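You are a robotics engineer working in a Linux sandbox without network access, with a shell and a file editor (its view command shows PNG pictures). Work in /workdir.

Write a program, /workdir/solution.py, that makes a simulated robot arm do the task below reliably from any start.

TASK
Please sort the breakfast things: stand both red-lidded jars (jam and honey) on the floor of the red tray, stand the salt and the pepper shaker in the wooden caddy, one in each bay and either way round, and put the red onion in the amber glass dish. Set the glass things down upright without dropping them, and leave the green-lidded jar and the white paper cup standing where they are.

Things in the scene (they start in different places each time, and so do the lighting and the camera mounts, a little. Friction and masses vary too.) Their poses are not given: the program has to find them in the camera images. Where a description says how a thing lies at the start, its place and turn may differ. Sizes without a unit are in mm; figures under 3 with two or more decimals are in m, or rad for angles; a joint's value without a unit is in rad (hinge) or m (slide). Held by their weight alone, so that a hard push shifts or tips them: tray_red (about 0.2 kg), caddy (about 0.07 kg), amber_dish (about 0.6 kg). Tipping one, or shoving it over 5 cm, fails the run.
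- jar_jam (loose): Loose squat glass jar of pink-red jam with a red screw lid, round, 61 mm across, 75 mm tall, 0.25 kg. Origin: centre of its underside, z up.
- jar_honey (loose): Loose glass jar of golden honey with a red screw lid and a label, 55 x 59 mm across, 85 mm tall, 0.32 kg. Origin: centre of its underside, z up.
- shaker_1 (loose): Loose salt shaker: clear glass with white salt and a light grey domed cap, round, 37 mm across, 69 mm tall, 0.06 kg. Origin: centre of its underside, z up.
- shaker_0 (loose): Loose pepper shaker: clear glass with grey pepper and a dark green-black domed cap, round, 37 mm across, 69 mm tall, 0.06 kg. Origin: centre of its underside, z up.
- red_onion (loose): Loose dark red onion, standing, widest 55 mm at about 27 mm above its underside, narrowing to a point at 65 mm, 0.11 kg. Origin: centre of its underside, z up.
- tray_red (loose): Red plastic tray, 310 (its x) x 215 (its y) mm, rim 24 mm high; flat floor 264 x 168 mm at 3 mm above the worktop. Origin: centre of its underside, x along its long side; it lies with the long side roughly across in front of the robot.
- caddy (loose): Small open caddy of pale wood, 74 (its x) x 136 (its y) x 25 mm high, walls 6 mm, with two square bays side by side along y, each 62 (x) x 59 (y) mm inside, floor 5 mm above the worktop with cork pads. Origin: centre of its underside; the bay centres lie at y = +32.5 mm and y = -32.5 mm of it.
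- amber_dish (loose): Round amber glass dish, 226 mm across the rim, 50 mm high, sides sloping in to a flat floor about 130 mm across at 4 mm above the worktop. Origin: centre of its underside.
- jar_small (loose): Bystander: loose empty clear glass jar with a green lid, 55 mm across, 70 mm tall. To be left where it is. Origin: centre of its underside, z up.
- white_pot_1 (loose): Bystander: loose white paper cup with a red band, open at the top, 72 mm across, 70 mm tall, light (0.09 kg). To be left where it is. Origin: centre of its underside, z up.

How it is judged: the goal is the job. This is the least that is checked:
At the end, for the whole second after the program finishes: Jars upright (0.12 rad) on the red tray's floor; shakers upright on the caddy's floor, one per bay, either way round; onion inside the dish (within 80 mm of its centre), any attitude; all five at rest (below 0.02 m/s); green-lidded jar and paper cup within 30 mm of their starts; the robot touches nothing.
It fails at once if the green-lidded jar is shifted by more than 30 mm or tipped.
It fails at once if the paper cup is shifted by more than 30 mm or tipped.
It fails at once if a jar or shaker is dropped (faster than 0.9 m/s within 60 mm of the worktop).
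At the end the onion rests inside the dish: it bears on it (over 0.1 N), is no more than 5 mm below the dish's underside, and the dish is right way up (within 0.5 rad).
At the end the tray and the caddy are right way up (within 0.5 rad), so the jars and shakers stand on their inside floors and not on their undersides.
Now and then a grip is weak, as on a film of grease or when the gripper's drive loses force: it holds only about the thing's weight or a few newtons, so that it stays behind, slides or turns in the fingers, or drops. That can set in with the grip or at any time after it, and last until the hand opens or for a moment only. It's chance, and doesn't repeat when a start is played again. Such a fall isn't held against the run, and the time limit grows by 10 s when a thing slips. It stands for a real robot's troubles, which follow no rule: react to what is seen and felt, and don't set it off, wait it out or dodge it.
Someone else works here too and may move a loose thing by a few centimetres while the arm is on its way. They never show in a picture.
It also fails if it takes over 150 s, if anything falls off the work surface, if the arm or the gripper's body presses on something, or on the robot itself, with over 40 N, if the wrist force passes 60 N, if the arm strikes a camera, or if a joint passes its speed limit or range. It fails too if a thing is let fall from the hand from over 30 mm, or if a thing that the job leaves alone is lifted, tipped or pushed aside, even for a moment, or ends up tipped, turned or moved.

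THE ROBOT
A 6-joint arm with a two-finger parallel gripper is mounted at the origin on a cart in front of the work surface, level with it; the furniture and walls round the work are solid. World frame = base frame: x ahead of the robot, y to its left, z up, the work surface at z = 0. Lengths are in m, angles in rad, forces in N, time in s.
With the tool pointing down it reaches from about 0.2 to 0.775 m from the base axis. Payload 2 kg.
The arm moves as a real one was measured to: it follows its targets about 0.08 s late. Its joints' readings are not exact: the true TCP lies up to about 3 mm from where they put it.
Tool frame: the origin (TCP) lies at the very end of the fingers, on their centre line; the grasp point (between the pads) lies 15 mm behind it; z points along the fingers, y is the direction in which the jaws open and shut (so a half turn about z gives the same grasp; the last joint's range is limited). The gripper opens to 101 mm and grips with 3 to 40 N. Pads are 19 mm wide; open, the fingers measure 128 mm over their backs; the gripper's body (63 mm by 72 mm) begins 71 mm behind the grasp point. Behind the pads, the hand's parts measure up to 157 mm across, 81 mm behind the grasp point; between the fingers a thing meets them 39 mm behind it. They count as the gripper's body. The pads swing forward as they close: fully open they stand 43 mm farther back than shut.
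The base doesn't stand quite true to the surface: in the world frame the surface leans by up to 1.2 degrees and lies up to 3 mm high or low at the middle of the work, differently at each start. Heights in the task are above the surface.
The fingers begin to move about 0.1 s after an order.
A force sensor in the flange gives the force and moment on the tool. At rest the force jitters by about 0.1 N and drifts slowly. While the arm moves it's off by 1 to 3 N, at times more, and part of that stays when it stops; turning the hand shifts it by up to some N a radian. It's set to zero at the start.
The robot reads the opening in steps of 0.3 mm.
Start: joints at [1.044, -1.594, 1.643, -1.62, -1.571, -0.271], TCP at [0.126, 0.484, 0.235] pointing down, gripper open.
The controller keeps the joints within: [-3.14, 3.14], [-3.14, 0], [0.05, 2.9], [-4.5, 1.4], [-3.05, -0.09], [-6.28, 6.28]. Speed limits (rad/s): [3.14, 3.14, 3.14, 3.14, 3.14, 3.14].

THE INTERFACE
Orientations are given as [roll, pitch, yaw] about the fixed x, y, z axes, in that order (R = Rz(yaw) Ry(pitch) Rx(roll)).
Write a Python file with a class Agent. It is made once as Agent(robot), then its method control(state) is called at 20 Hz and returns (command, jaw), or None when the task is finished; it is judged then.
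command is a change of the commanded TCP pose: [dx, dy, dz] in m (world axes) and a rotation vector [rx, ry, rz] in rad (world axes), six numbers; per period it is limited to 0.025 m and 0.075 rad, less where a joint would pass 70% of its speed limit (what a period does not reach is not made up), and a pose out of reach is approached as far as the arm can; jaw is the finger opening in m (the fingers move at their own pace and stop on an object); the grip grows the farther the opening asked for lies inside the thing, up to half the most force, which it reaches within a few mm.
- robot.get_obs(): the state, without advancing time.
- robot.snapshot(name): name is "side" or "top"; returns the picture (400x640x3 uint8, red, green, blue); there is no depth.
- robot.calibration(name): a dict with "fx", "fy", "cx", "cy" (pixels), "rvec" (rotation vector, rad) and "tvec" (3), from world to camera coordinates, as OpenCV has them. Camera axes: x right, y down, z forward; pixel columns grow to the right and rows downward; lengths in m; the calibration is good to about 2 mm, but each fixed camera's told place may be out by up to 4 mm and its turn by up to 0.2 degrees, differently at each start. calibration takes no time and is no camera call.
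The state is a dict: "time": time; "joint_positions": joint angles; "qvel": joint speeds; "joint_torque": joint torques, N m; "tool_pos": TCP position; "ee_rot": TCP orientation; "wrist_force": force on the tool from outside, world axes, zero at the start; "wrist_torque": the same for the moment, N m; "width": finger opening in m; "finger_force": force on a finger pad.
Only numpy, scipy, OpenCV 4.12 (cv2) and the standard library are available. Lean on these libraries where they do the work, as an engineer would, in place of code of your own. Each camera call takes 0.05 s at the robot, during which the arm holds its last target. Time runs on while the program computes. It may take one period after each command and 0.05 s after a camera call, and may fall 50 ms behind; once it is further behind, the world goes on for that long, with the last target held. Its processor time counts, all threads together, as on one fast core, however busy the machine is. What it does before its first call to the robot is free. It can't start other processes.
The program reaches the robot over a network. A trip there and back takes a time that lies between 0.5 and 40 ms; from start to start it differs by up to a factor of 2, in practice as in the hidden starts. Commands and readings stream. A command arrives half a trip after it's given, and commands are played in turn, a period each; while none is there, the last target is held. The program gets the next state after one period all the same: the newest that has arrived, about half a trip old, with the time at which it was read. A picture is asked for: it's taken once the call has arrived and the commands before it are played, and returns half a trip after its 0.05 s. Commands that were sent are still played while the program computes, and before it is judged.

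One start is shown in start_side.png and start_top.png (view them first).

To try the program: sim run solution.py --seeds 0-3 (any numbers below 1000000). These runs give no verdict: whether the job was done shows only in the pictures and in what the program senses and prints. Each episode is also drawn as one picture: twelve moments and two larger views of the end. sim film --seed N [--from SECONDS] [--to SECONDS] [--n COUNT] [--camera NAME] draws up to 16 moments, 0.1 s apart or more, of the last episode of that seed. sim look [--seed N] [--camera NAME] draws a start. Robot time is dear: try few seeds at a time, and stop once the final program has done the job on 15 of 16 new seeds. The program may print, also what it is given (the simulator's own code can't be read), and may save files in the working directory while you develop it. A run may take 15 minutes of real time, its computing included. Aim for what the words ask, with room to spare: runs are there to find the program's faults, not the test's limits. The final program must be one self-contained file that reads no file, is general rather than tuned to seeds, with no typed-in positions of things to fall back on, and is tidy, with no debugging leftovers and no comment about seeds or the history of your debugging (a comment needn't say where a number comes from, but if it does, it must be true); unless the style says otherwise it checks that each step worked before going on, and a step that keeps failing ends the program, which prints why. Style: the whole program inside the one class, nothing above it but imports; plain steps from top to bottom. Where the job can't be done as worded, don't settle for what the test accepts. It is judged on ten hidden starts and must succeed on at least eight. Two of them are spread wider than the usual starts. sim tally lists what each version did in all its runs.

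View /workdir/start_side.png

View /workdir/start_top.png

```bash
cd /workdir; ls -la; sim --help; sim run --help; sim look --help; sim film --help; nproc; python3 -c "import cv2,scipy;print(cv2.__version__,scipy.__version__)"
```

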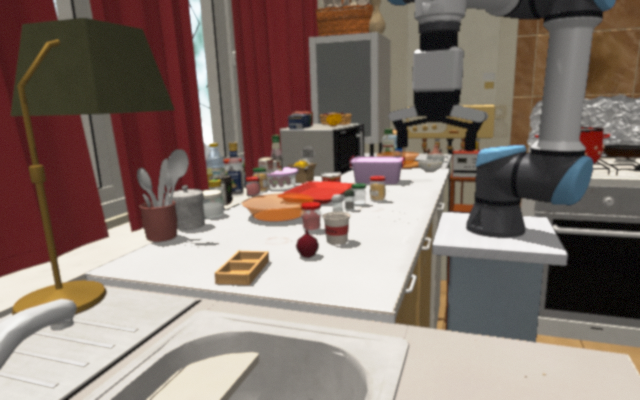

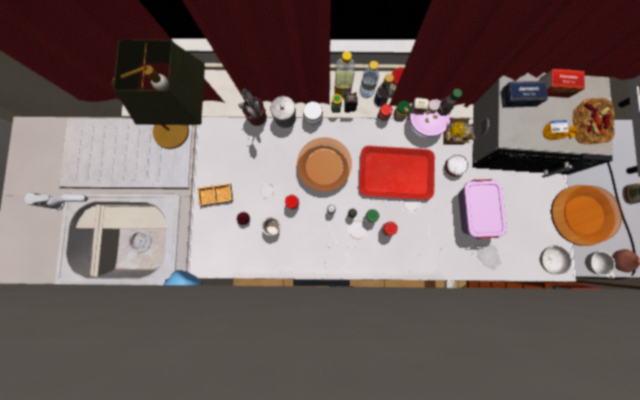

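```text
total 684
drwxr-xr-x  3 agent agent   4096 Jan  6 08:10 .
drwxr-xr-x 23 root  root    4096 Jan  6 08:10 ..
drwxr-xr-x  2 agent agent   4096 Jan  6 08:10 pics
-rw-r--r--  1 agent agent 367477 Jan  1  1970 start_side.png
-rw-r--r--  1 agent agent 318579 Jan  1  1970 start_top.png
usage: sim [-h] {run,look,film,tally} ...

positional arguments:
  {run,look,film,tally}

options:
  -h, --help            show this help message and exit
usage: sim run [-h] [--seeds SEEDS] [--film] program

positional arguments:
  program

options:
  -h, --help     show this help message and exit
  --seeds SEEDS
  --film
usage: sim look [-h] [--seed SEED] [--camera CAMERA]

options:
  -h, --help       show this help message and exit
  --seed SEED
  --camera CAMERA
usage: sim film [-h] [--seed SEED] [--from START] [--to STOP] [--n N]
                [--camera CAMERA]

options:
  -h, --help       show this help message and exit
  --seed SEED
  --from START
  --to STOP
  --n N
  --camera CAMERA
4
4.12.0 1.16.1
```

```bash
cd /workdir; ls pics; sim look --seed 1; sim look --seed 2 --camera top; ls pics; sim tally; python3 -c "
import cv2
for n,(a,b,c,d) in {'top':(180,100,520,290),'side':(190,140,450,300)}.items():
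    im=cv2.imread(f'start_{n}.png')[b:d,a:c]
    cv2.imwrite(f'z_{n}.png',cv2.resize(im,None,fx=4.5,fy=4.5,interpolation=cv2.INTER_CUBIC))
"
```

View /workdir/z_top.png

View /workdir/z_side.png

```text
picture: /workdir/pics/look_1.png
picture: /workdir/pics/look_2.png
look_1.png
look_2.png
no runs yet
```

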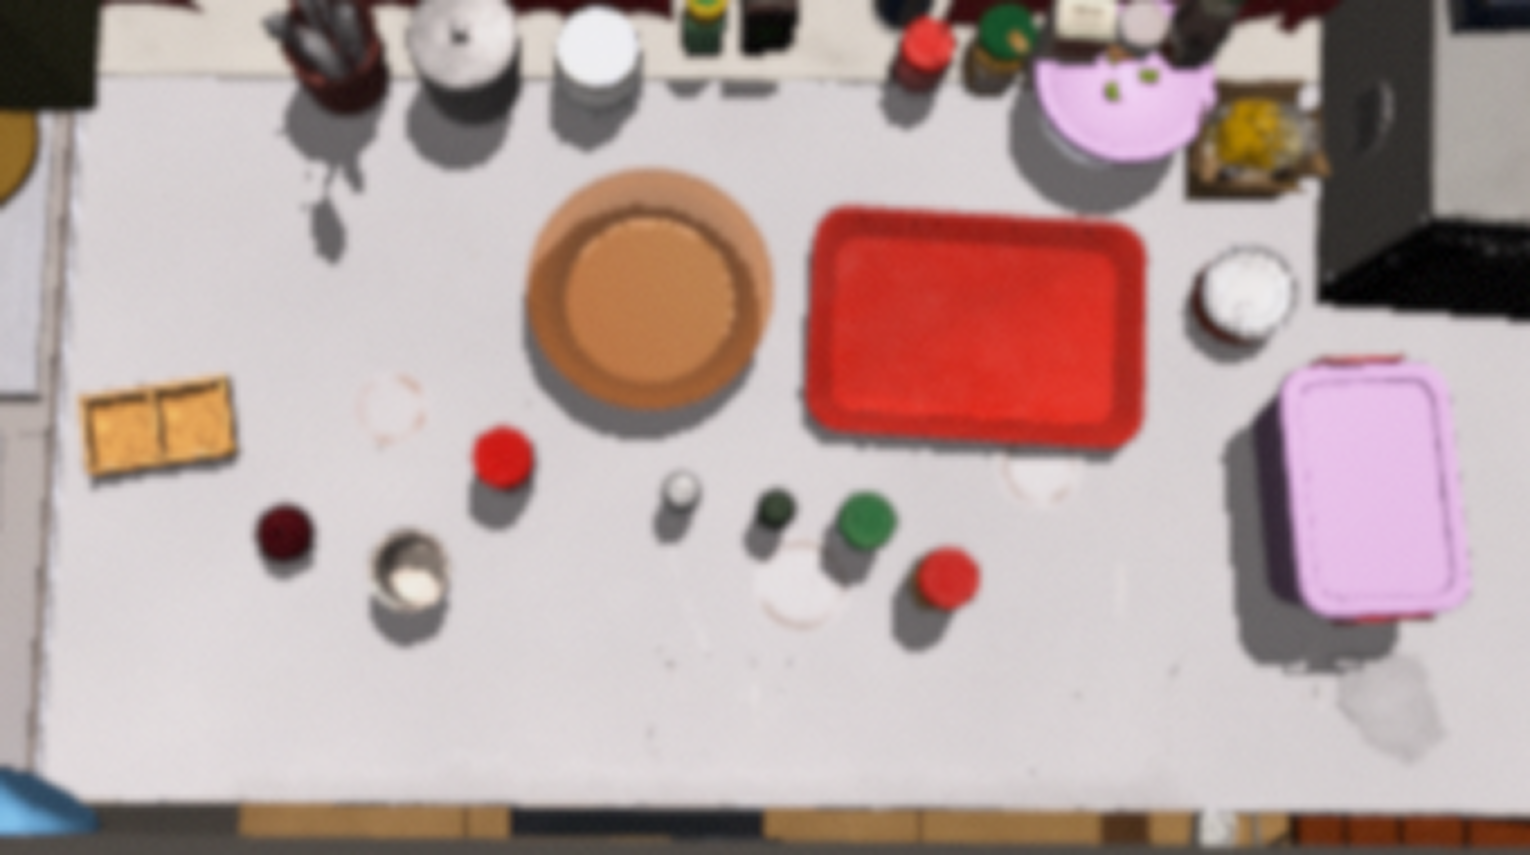

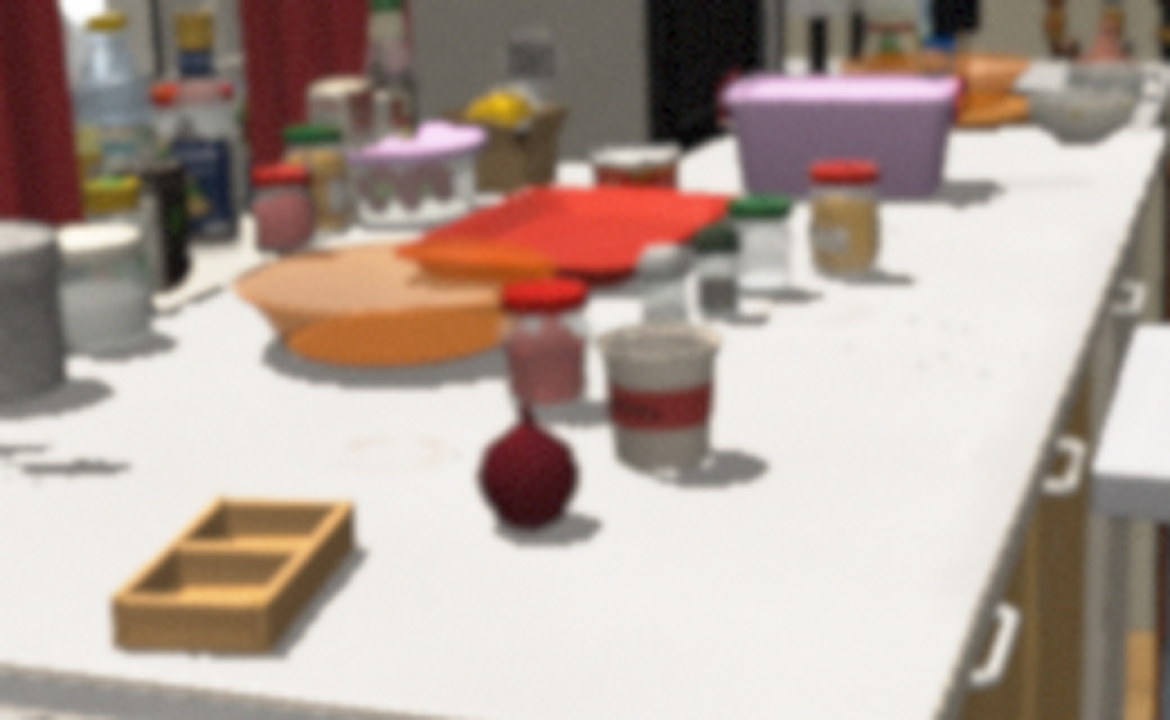

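```bash
cd /workdir; mkdir -p looks; for s in $(seq 0 39); do sim look --seed $s --camera top >/dev/null; cp pics/look_$s.png looks/top_$s.png; sim look --seed $s --camera side >/dev/null; cp pics/look_$s.png looks/side_$s.png; done; python3 -c "
import cv2,numpy as np
print(cv2.imread('looks/top_0.png').shape)
"; sim look --seed 1 --camera foo
```

View /workdir/looks/top_1.png

```text
cp: cannot stat 'pics/look_0.png': No such file or directory
cp: cannot stat 'pics/look_0.png': No such file or directory
[ WARN:0@0.011] global loadsave.cpp:275 findDecoder imread_('looks/top_0.png'): can't open/read file: check file path/integrity
Traceback (most recent call last):
  File "<string>", line 3, in <module>
    print(cv2.imread('looks/top_0.png').shape)
          ^^^^^^^^^^^^^^^^^^^^^^^^^^^^^^^^^^^
AttributeError: 'NoneType' object has no attribute 'shape'
refused: cameras: side, top
```

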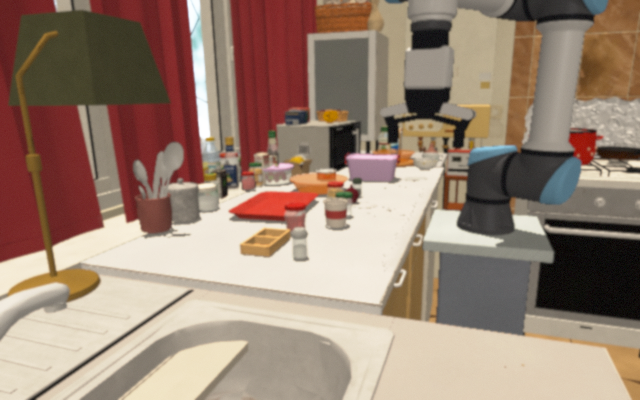

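```bash
cd /workdir; ls pics | head -100; sim look --seed 5 --camera top; sim look --seed 5 --camera side
```

```text
look_1.png
look_10.png
look_11.png
look_12.png
look_13.png
look_14.png
look_15.png
look_16.png
look_17.png
look_18.png
look_19.png
look_2.png
look_20.png
look_21.png
look_22.png
look_23.png
look_24.png
look_25.png
look_26.png
look_27.png
look_28.png
look_29.png
look_3.png
look_30.png
look_31.png
look_32.png
look_33.png
look_34.png
look_35.png
look_36.png
look_37.png
look_38.png
look_39.png
look_4.png
look_40.png
look_41.png
look_42.png
look_43.png
look_44.png
look_45.png
look_46.png
look_47.png
look_48.png
look_49.png
look_5.png
look_50.png
look_51.png
look_52.png
look_53.png
look_54.png
look_55.png
look_56.png
look_57.png
look_58.png
look_59.png
look_6.png
look_60.png
look_61.png
look_62.png
look_63.png
look_64.png
look_65.png
look_66.png
look_67.png
look_68.png
look_69.png
look_7.png
look_70.png
look_71.png
look_72.png
look_73.png
look_74.png
look_75.png
look_76.png
look_77.png
look_78.png
look_79.png
look_8.png
look_80.png
look_81.png
look_82.png
look_9.png
picture: /workdir/pics/look_84.png
picture: /workdir/pics/look_85.png
```

```bash
cd /workdir; rm looks/*; for s in $(seq 0 39); do cp pics/look_$((3+2*s)).png looks/top_$s.png; cp pics/look_$((4+2*s)).png looks/side_$s.png; done; python3 -c "
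import cv2,numpy as np
print(cv2.imread('looks/top_0.png').shape)
for k in range(2):
  ims=[cv2.resize(cv2.imread(f'looks/top_{s}.png')[95:295,170:530],None,fx=1.5,fy=1.5,interpolation=cv2.INTER_CUBIC) for s in range(k*15,k*15+15)]
  cv2.imwrite(f'm{k}.png',np.vstack([np.hstack(ims[i*3:i*3+3]) for i in range(5)]))
"
```

View /workdir/m0.png

View /workdir/m1.png

```text
(400, 640, 3)
```

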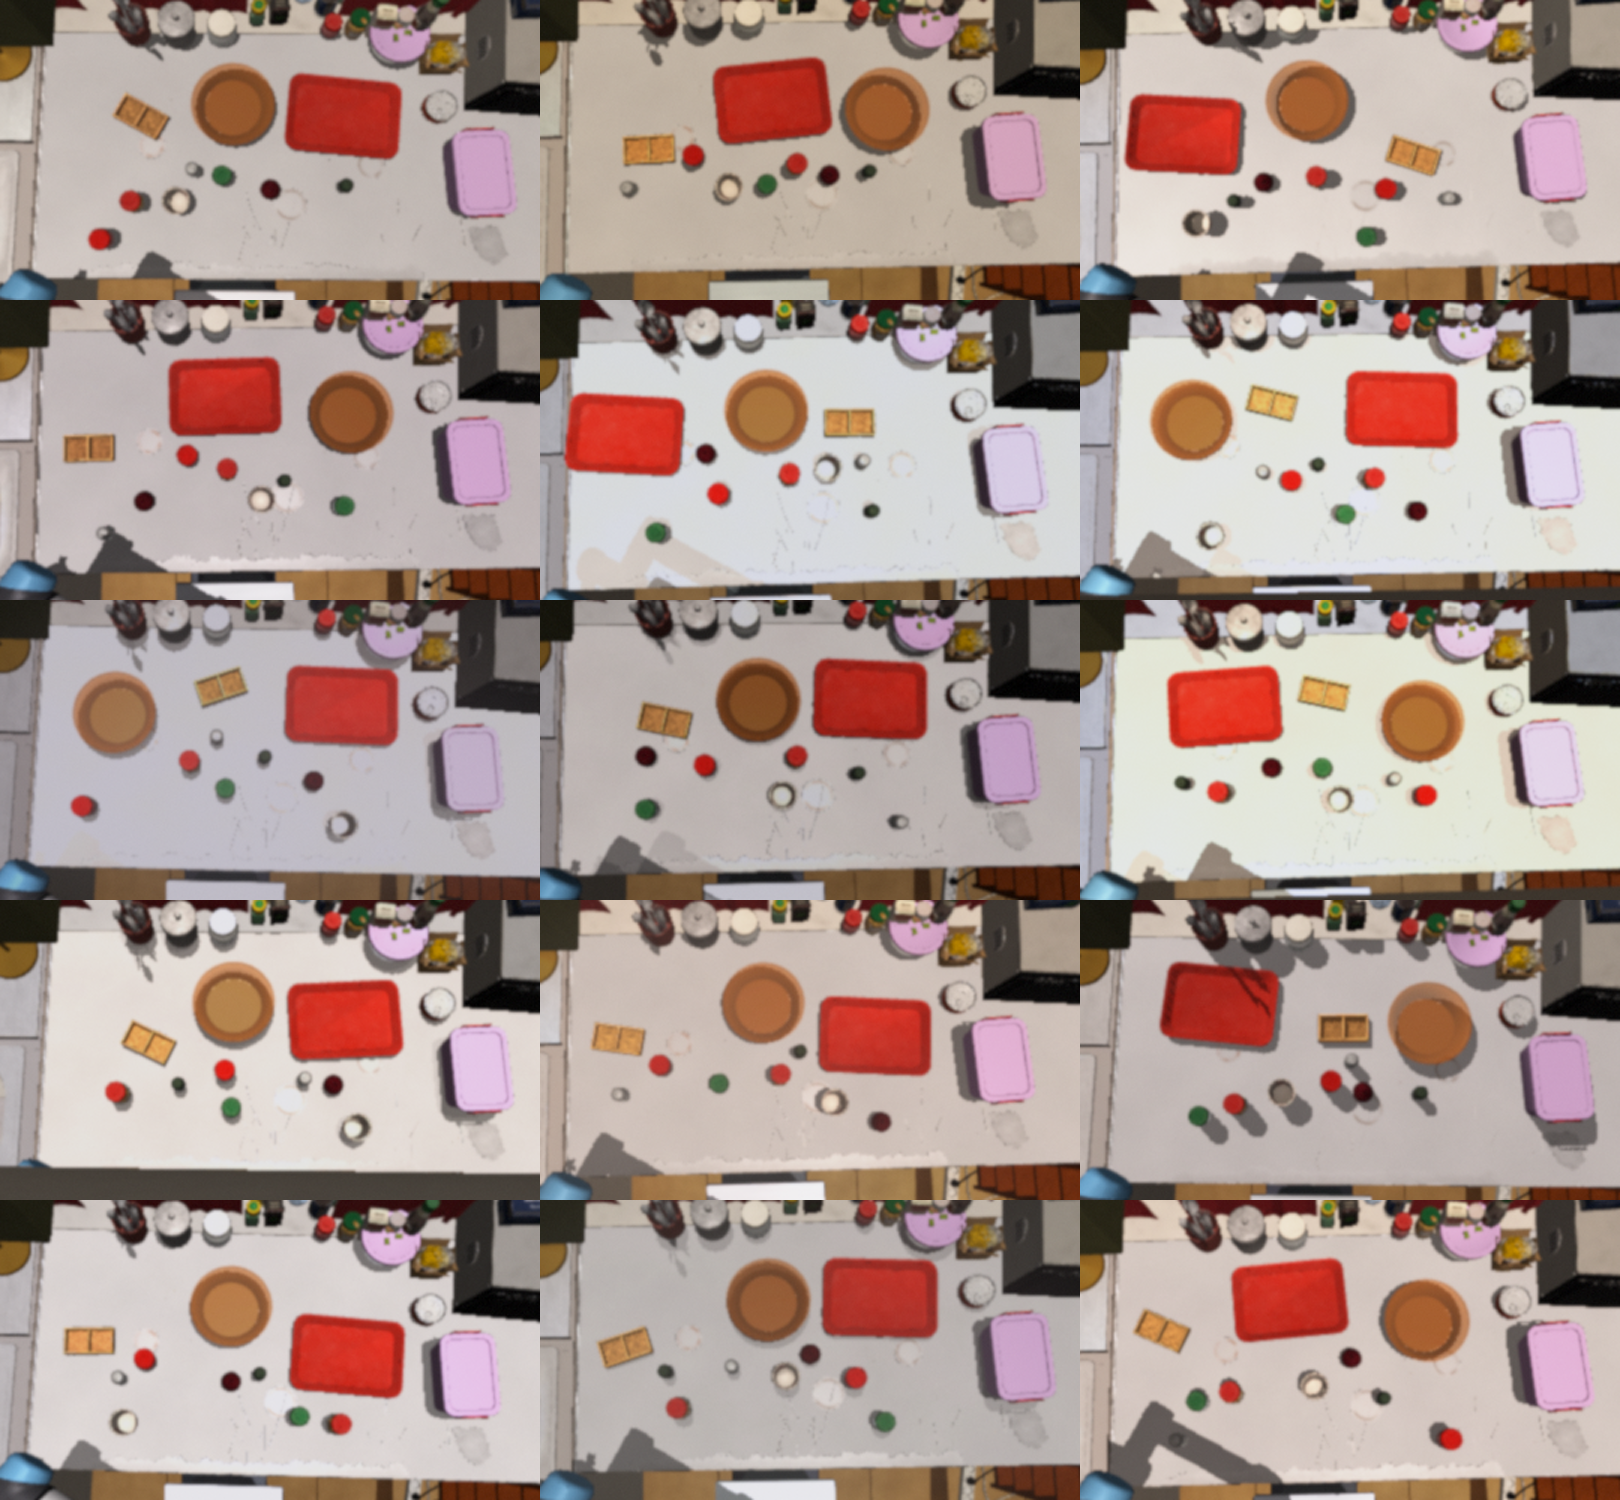

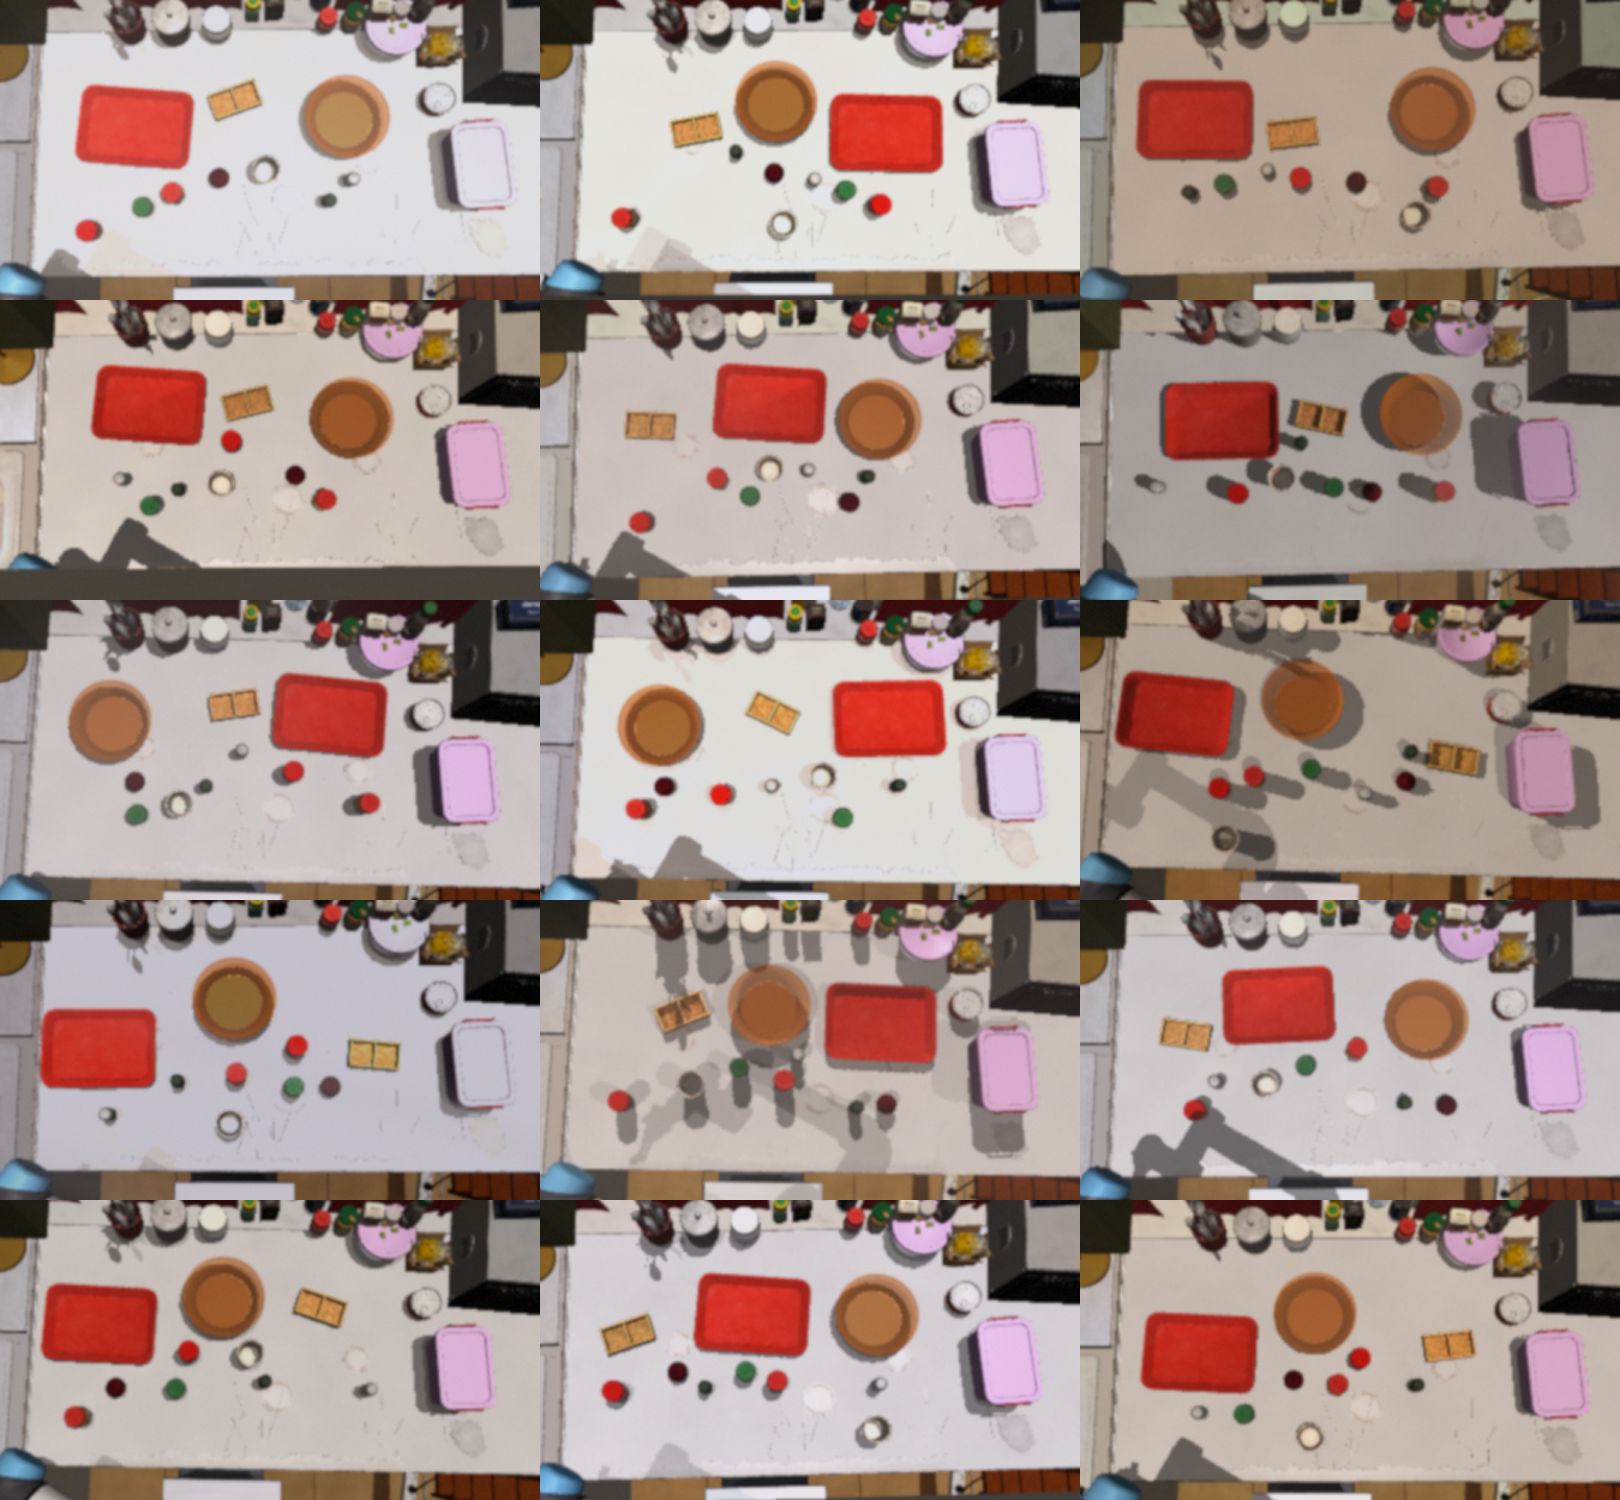

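```bash
cd /workdir; python3 -c "
import cv2,numpy as np
ims=[cv2.resize(cv2.imread(f'looks/side_{s}.png')[150:300,200:450],None,fx=2.2,fy=2.2,interpolation=cv2.INTER_CUBIC) for s in [0,1,2,3,4,5,8,11,14,20,23,25]]
cv2.imwrite(f'm0.png',np.vstack([np.hstack(ims[i*3:i*3+3]) for i in range(4)]))
"
mkdir -p data; cat > probe.py <<'E'
import numpy as np, pickle, time, os, glob
class Agent:
    def __init__(s,robot):
        s.r=robot
        d={n:(robot.calibration(n),[robot.snapshot(n) for _ in range(3)]) for n in('top','side')}
        print({n:d[n][0] for n in d}); print(robot.get_obs())
        k=len(glob.glob('/workdir/data/p_*.pkl'))
        pickle.dump(d,open(f'/workdir/data/p_{k}_{os.getpid()}.pkl','wb'))
    def control(s,st): return None
E
sim run probe.py --seeds 0-1; ls data pics | tail -30
```

View /workdir/m0.png

```text
seed 0: ran (1.64 s)
  peaks (forces smoothed over 0.04 s; joint_speed as a share of its limit): {'wrist_N': 0.03, 'joint_speed': 0.0}
  printed:
    {'top': {'fx': 329.8629583307285, 'fy': 329.8629583307285, 'cx': 321.4917238794895, 'cy': 207.56416990851937, 'rvec': array([ 2.15729177, -2.14972331,  0.12285428]), 'tvec': array([0.01868079, 0.47408101, 1.29484282])}, 'side': {'fx': 437.9994474363571, 'fy': 437.9994474363571, 'cx': 329.78918220945224, 'cy': 205.22230205192017, 'rvec': array([ 0.36470906, -2.27633703,  1.7946563 ]), 'tvec': array([0.42798104, 0.06659746, 1.19211776])}}
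    {'time': 0.3417, 'joint_positions': array([ 1.0437  , -1.5939  ,  1.6434  , -1.6203  , -1.5708  , -0.271308]), 'qvel': array([-0.000522  , -0.0006712 ,  0.00044691, -0.00026833, -0.00118051,
            0.00121115]), 'joint_torque': array([ 7.00993484e-02, -2.20571186e+01, -2.24413847e+01, -2.33431178e+00,
            8.21217677e-03, -5.05175411e-02]), 'tool_pos': array([0.12649773, 0.48372685, 0.23499387]), 'ee_rot': array([ 3.14158813e+00, -2.55445470e-06,  1.31500800e+00]), 'wrist_force': array([-0.09486708,  0.03569049,  0.10735548]), 'wrist_torque': array([ 0.01364354,  0.0126614 , -0.01942092]), 'finger_force': 0.0, 'width': 0.10082}
seed 1: ran (1.67 s)
  peaks (forces smoothed over 0.04 s; joint_speed as a share of its limit): {'wrist_N': 0.02, 'joint_speed': 0.0}
  printed:
    {'top': {'fx': 329.8629583307285, 'fy': 329.8629583307285, 'cx': 321.4917238794895, 'cy': 207.56416990851937, 'rvec': array([ 2.16265049, -2.20387316,  0.09885845]), 'tvec': array([0.00924185, 0.44400947, 1.30785278])}, 'side': {'fx': 437.9994474363571, 'fy': 437.9994474363571, 'cx': 329.78918220945224, 'cy': 205.22230205192017, 'rvec': array([ 0.37544345, -2.31273786,  1.79983559]), 'tvec': array([0.42472287, 0.06679653, 1.20709391])}}
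    {'time': 0.3667, 'joint_positions': array([ 1.0437  , -1.5939  ,  1.6434  , -1.6203  , -1.5708  , -0.271296]), 'qvel': array([ 0.00052101,  0.0001913 , -0.0007094 , -0.00043813, -0.00242089,
            0.00053157]), 'joint_torque': array([ -0.39857164, -21.27902343, -22.52176868,  -2.39158823,
             0.033644  ,  -0.02320415]), 'tool_pos': array([0.12649773, 0.48372685, 0.23499387]), 'ee_rot': array([ 3.14158813e+00, -2.55450898e-06,  1.31499600e+00]), 'wrist_force': array([ 0.26126092, -0.04259758, -0.00879828]), 'wrist_torque': array([ 0.00328189, -0.00906596,  0.00035767]), 'finger_force': 0.0, 'width': 0.10082}
2 run
look_59.png
look_6.png
look_60.png
look_61.png
look_62.png
look_63.png
look_64.png
look_65.png
look_66.png
look_67.png
look_68.png
look_69.png
look_7.png
look_70.png
look_71.png
look_72.png
look_73.png
look_74.png
look_75.png
look_76.png
look_77.png
look_78.png
look_79.png
look_8.png
look_80.png
look_81.png
look_82.png
look_84.png
look_85.png
look_9.png
```

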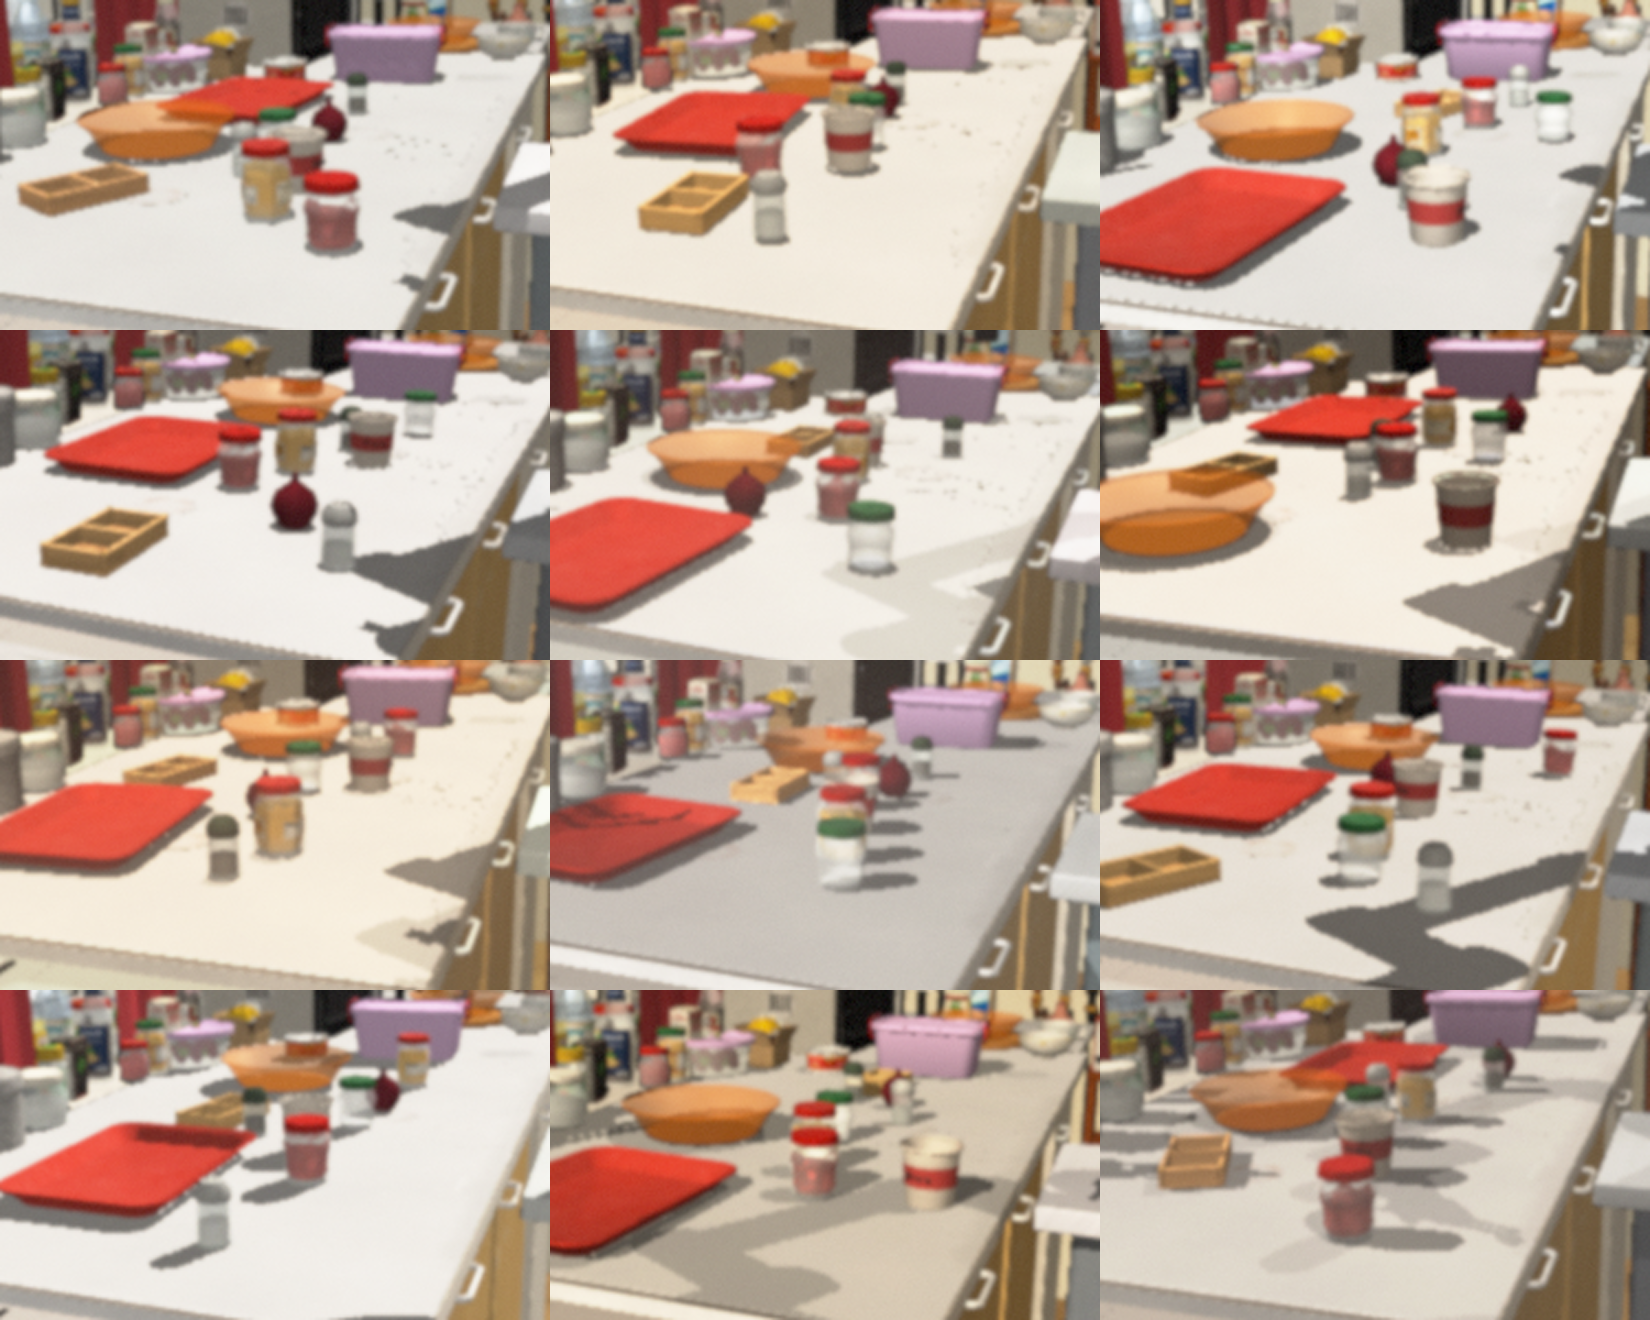

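```bash
cd /workdir; ls data; ls pics | grep -v look; cat > t.py <<'E'
import pickle,glob,cv2,numpy as np
for f in sorted(glob.glob('data/p_*')):
    d=pickle.load(open(f,'rb'))
    for n in d:
        c,ims=d[n]; R=cv2.Rodrigues(c['rvec'])[0]; print(n,-R.T@c['tvec'],R[2], np.std(ims[0].astype(float)-ims[1])/1.41)
    c,ims=d['top'];R=cv2.Rodrigues(c['rvec'])[0];K=np.array([[c['fx'],0,c['cx']],[0,c['fy'],c['cy']],[0,0,1]])
    A=np.array([[0,-.001,1.0],[-.001,0,.8],[0,0,1]])
    H=K@np.c_[R[:,:2],c['tvec']]@A
    b=cv2.warpPerspective(ims[0][...,::-1],H,(1600,950),flags=cv2.INTER_CUBIC|cv2.WARP_INVERSE_MAP)
    for i in range(0,1600,100): cv2.line(b,(i,0),(i,950),(0,255,0),1); cv2.putText(b,'%.1f'%(.8-i/1000),(i,940),0,.5,(255,255,0))
    for i in range(0,950,100): cv2.line(b,(0,i),(1600,i),(0,255,0),1); cv2.putText(b,'%.1f'%(1-i/1000),(0,i),0,.5,(255,255,0))
cv2.imwrite('m0.png',b)
E
python3 t.py
```

View /workdir/m0.png

```text
p_0_1887.pkl
p_1_1886.pkl
top [0.33530241 0.01285601 1.33981929] [ 0.08204698 -0.00904797 -0.99658739] 0.9818295730946773
side [0.0483185  1.22901788 0.35931514] [ 0.29906587 -0.92175913 -0.24681919] 1.4113926885665102
top [0.31134726 0.00788151 1.34339885] [ 0.12284359  0.00941371 -0.9923814 ] 0.9396992110545044
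side [0.02499879 1.21963765 0.34728493] [ 0.32157538 -0.91844846 -0.23030783] 1.4217521454571307
```

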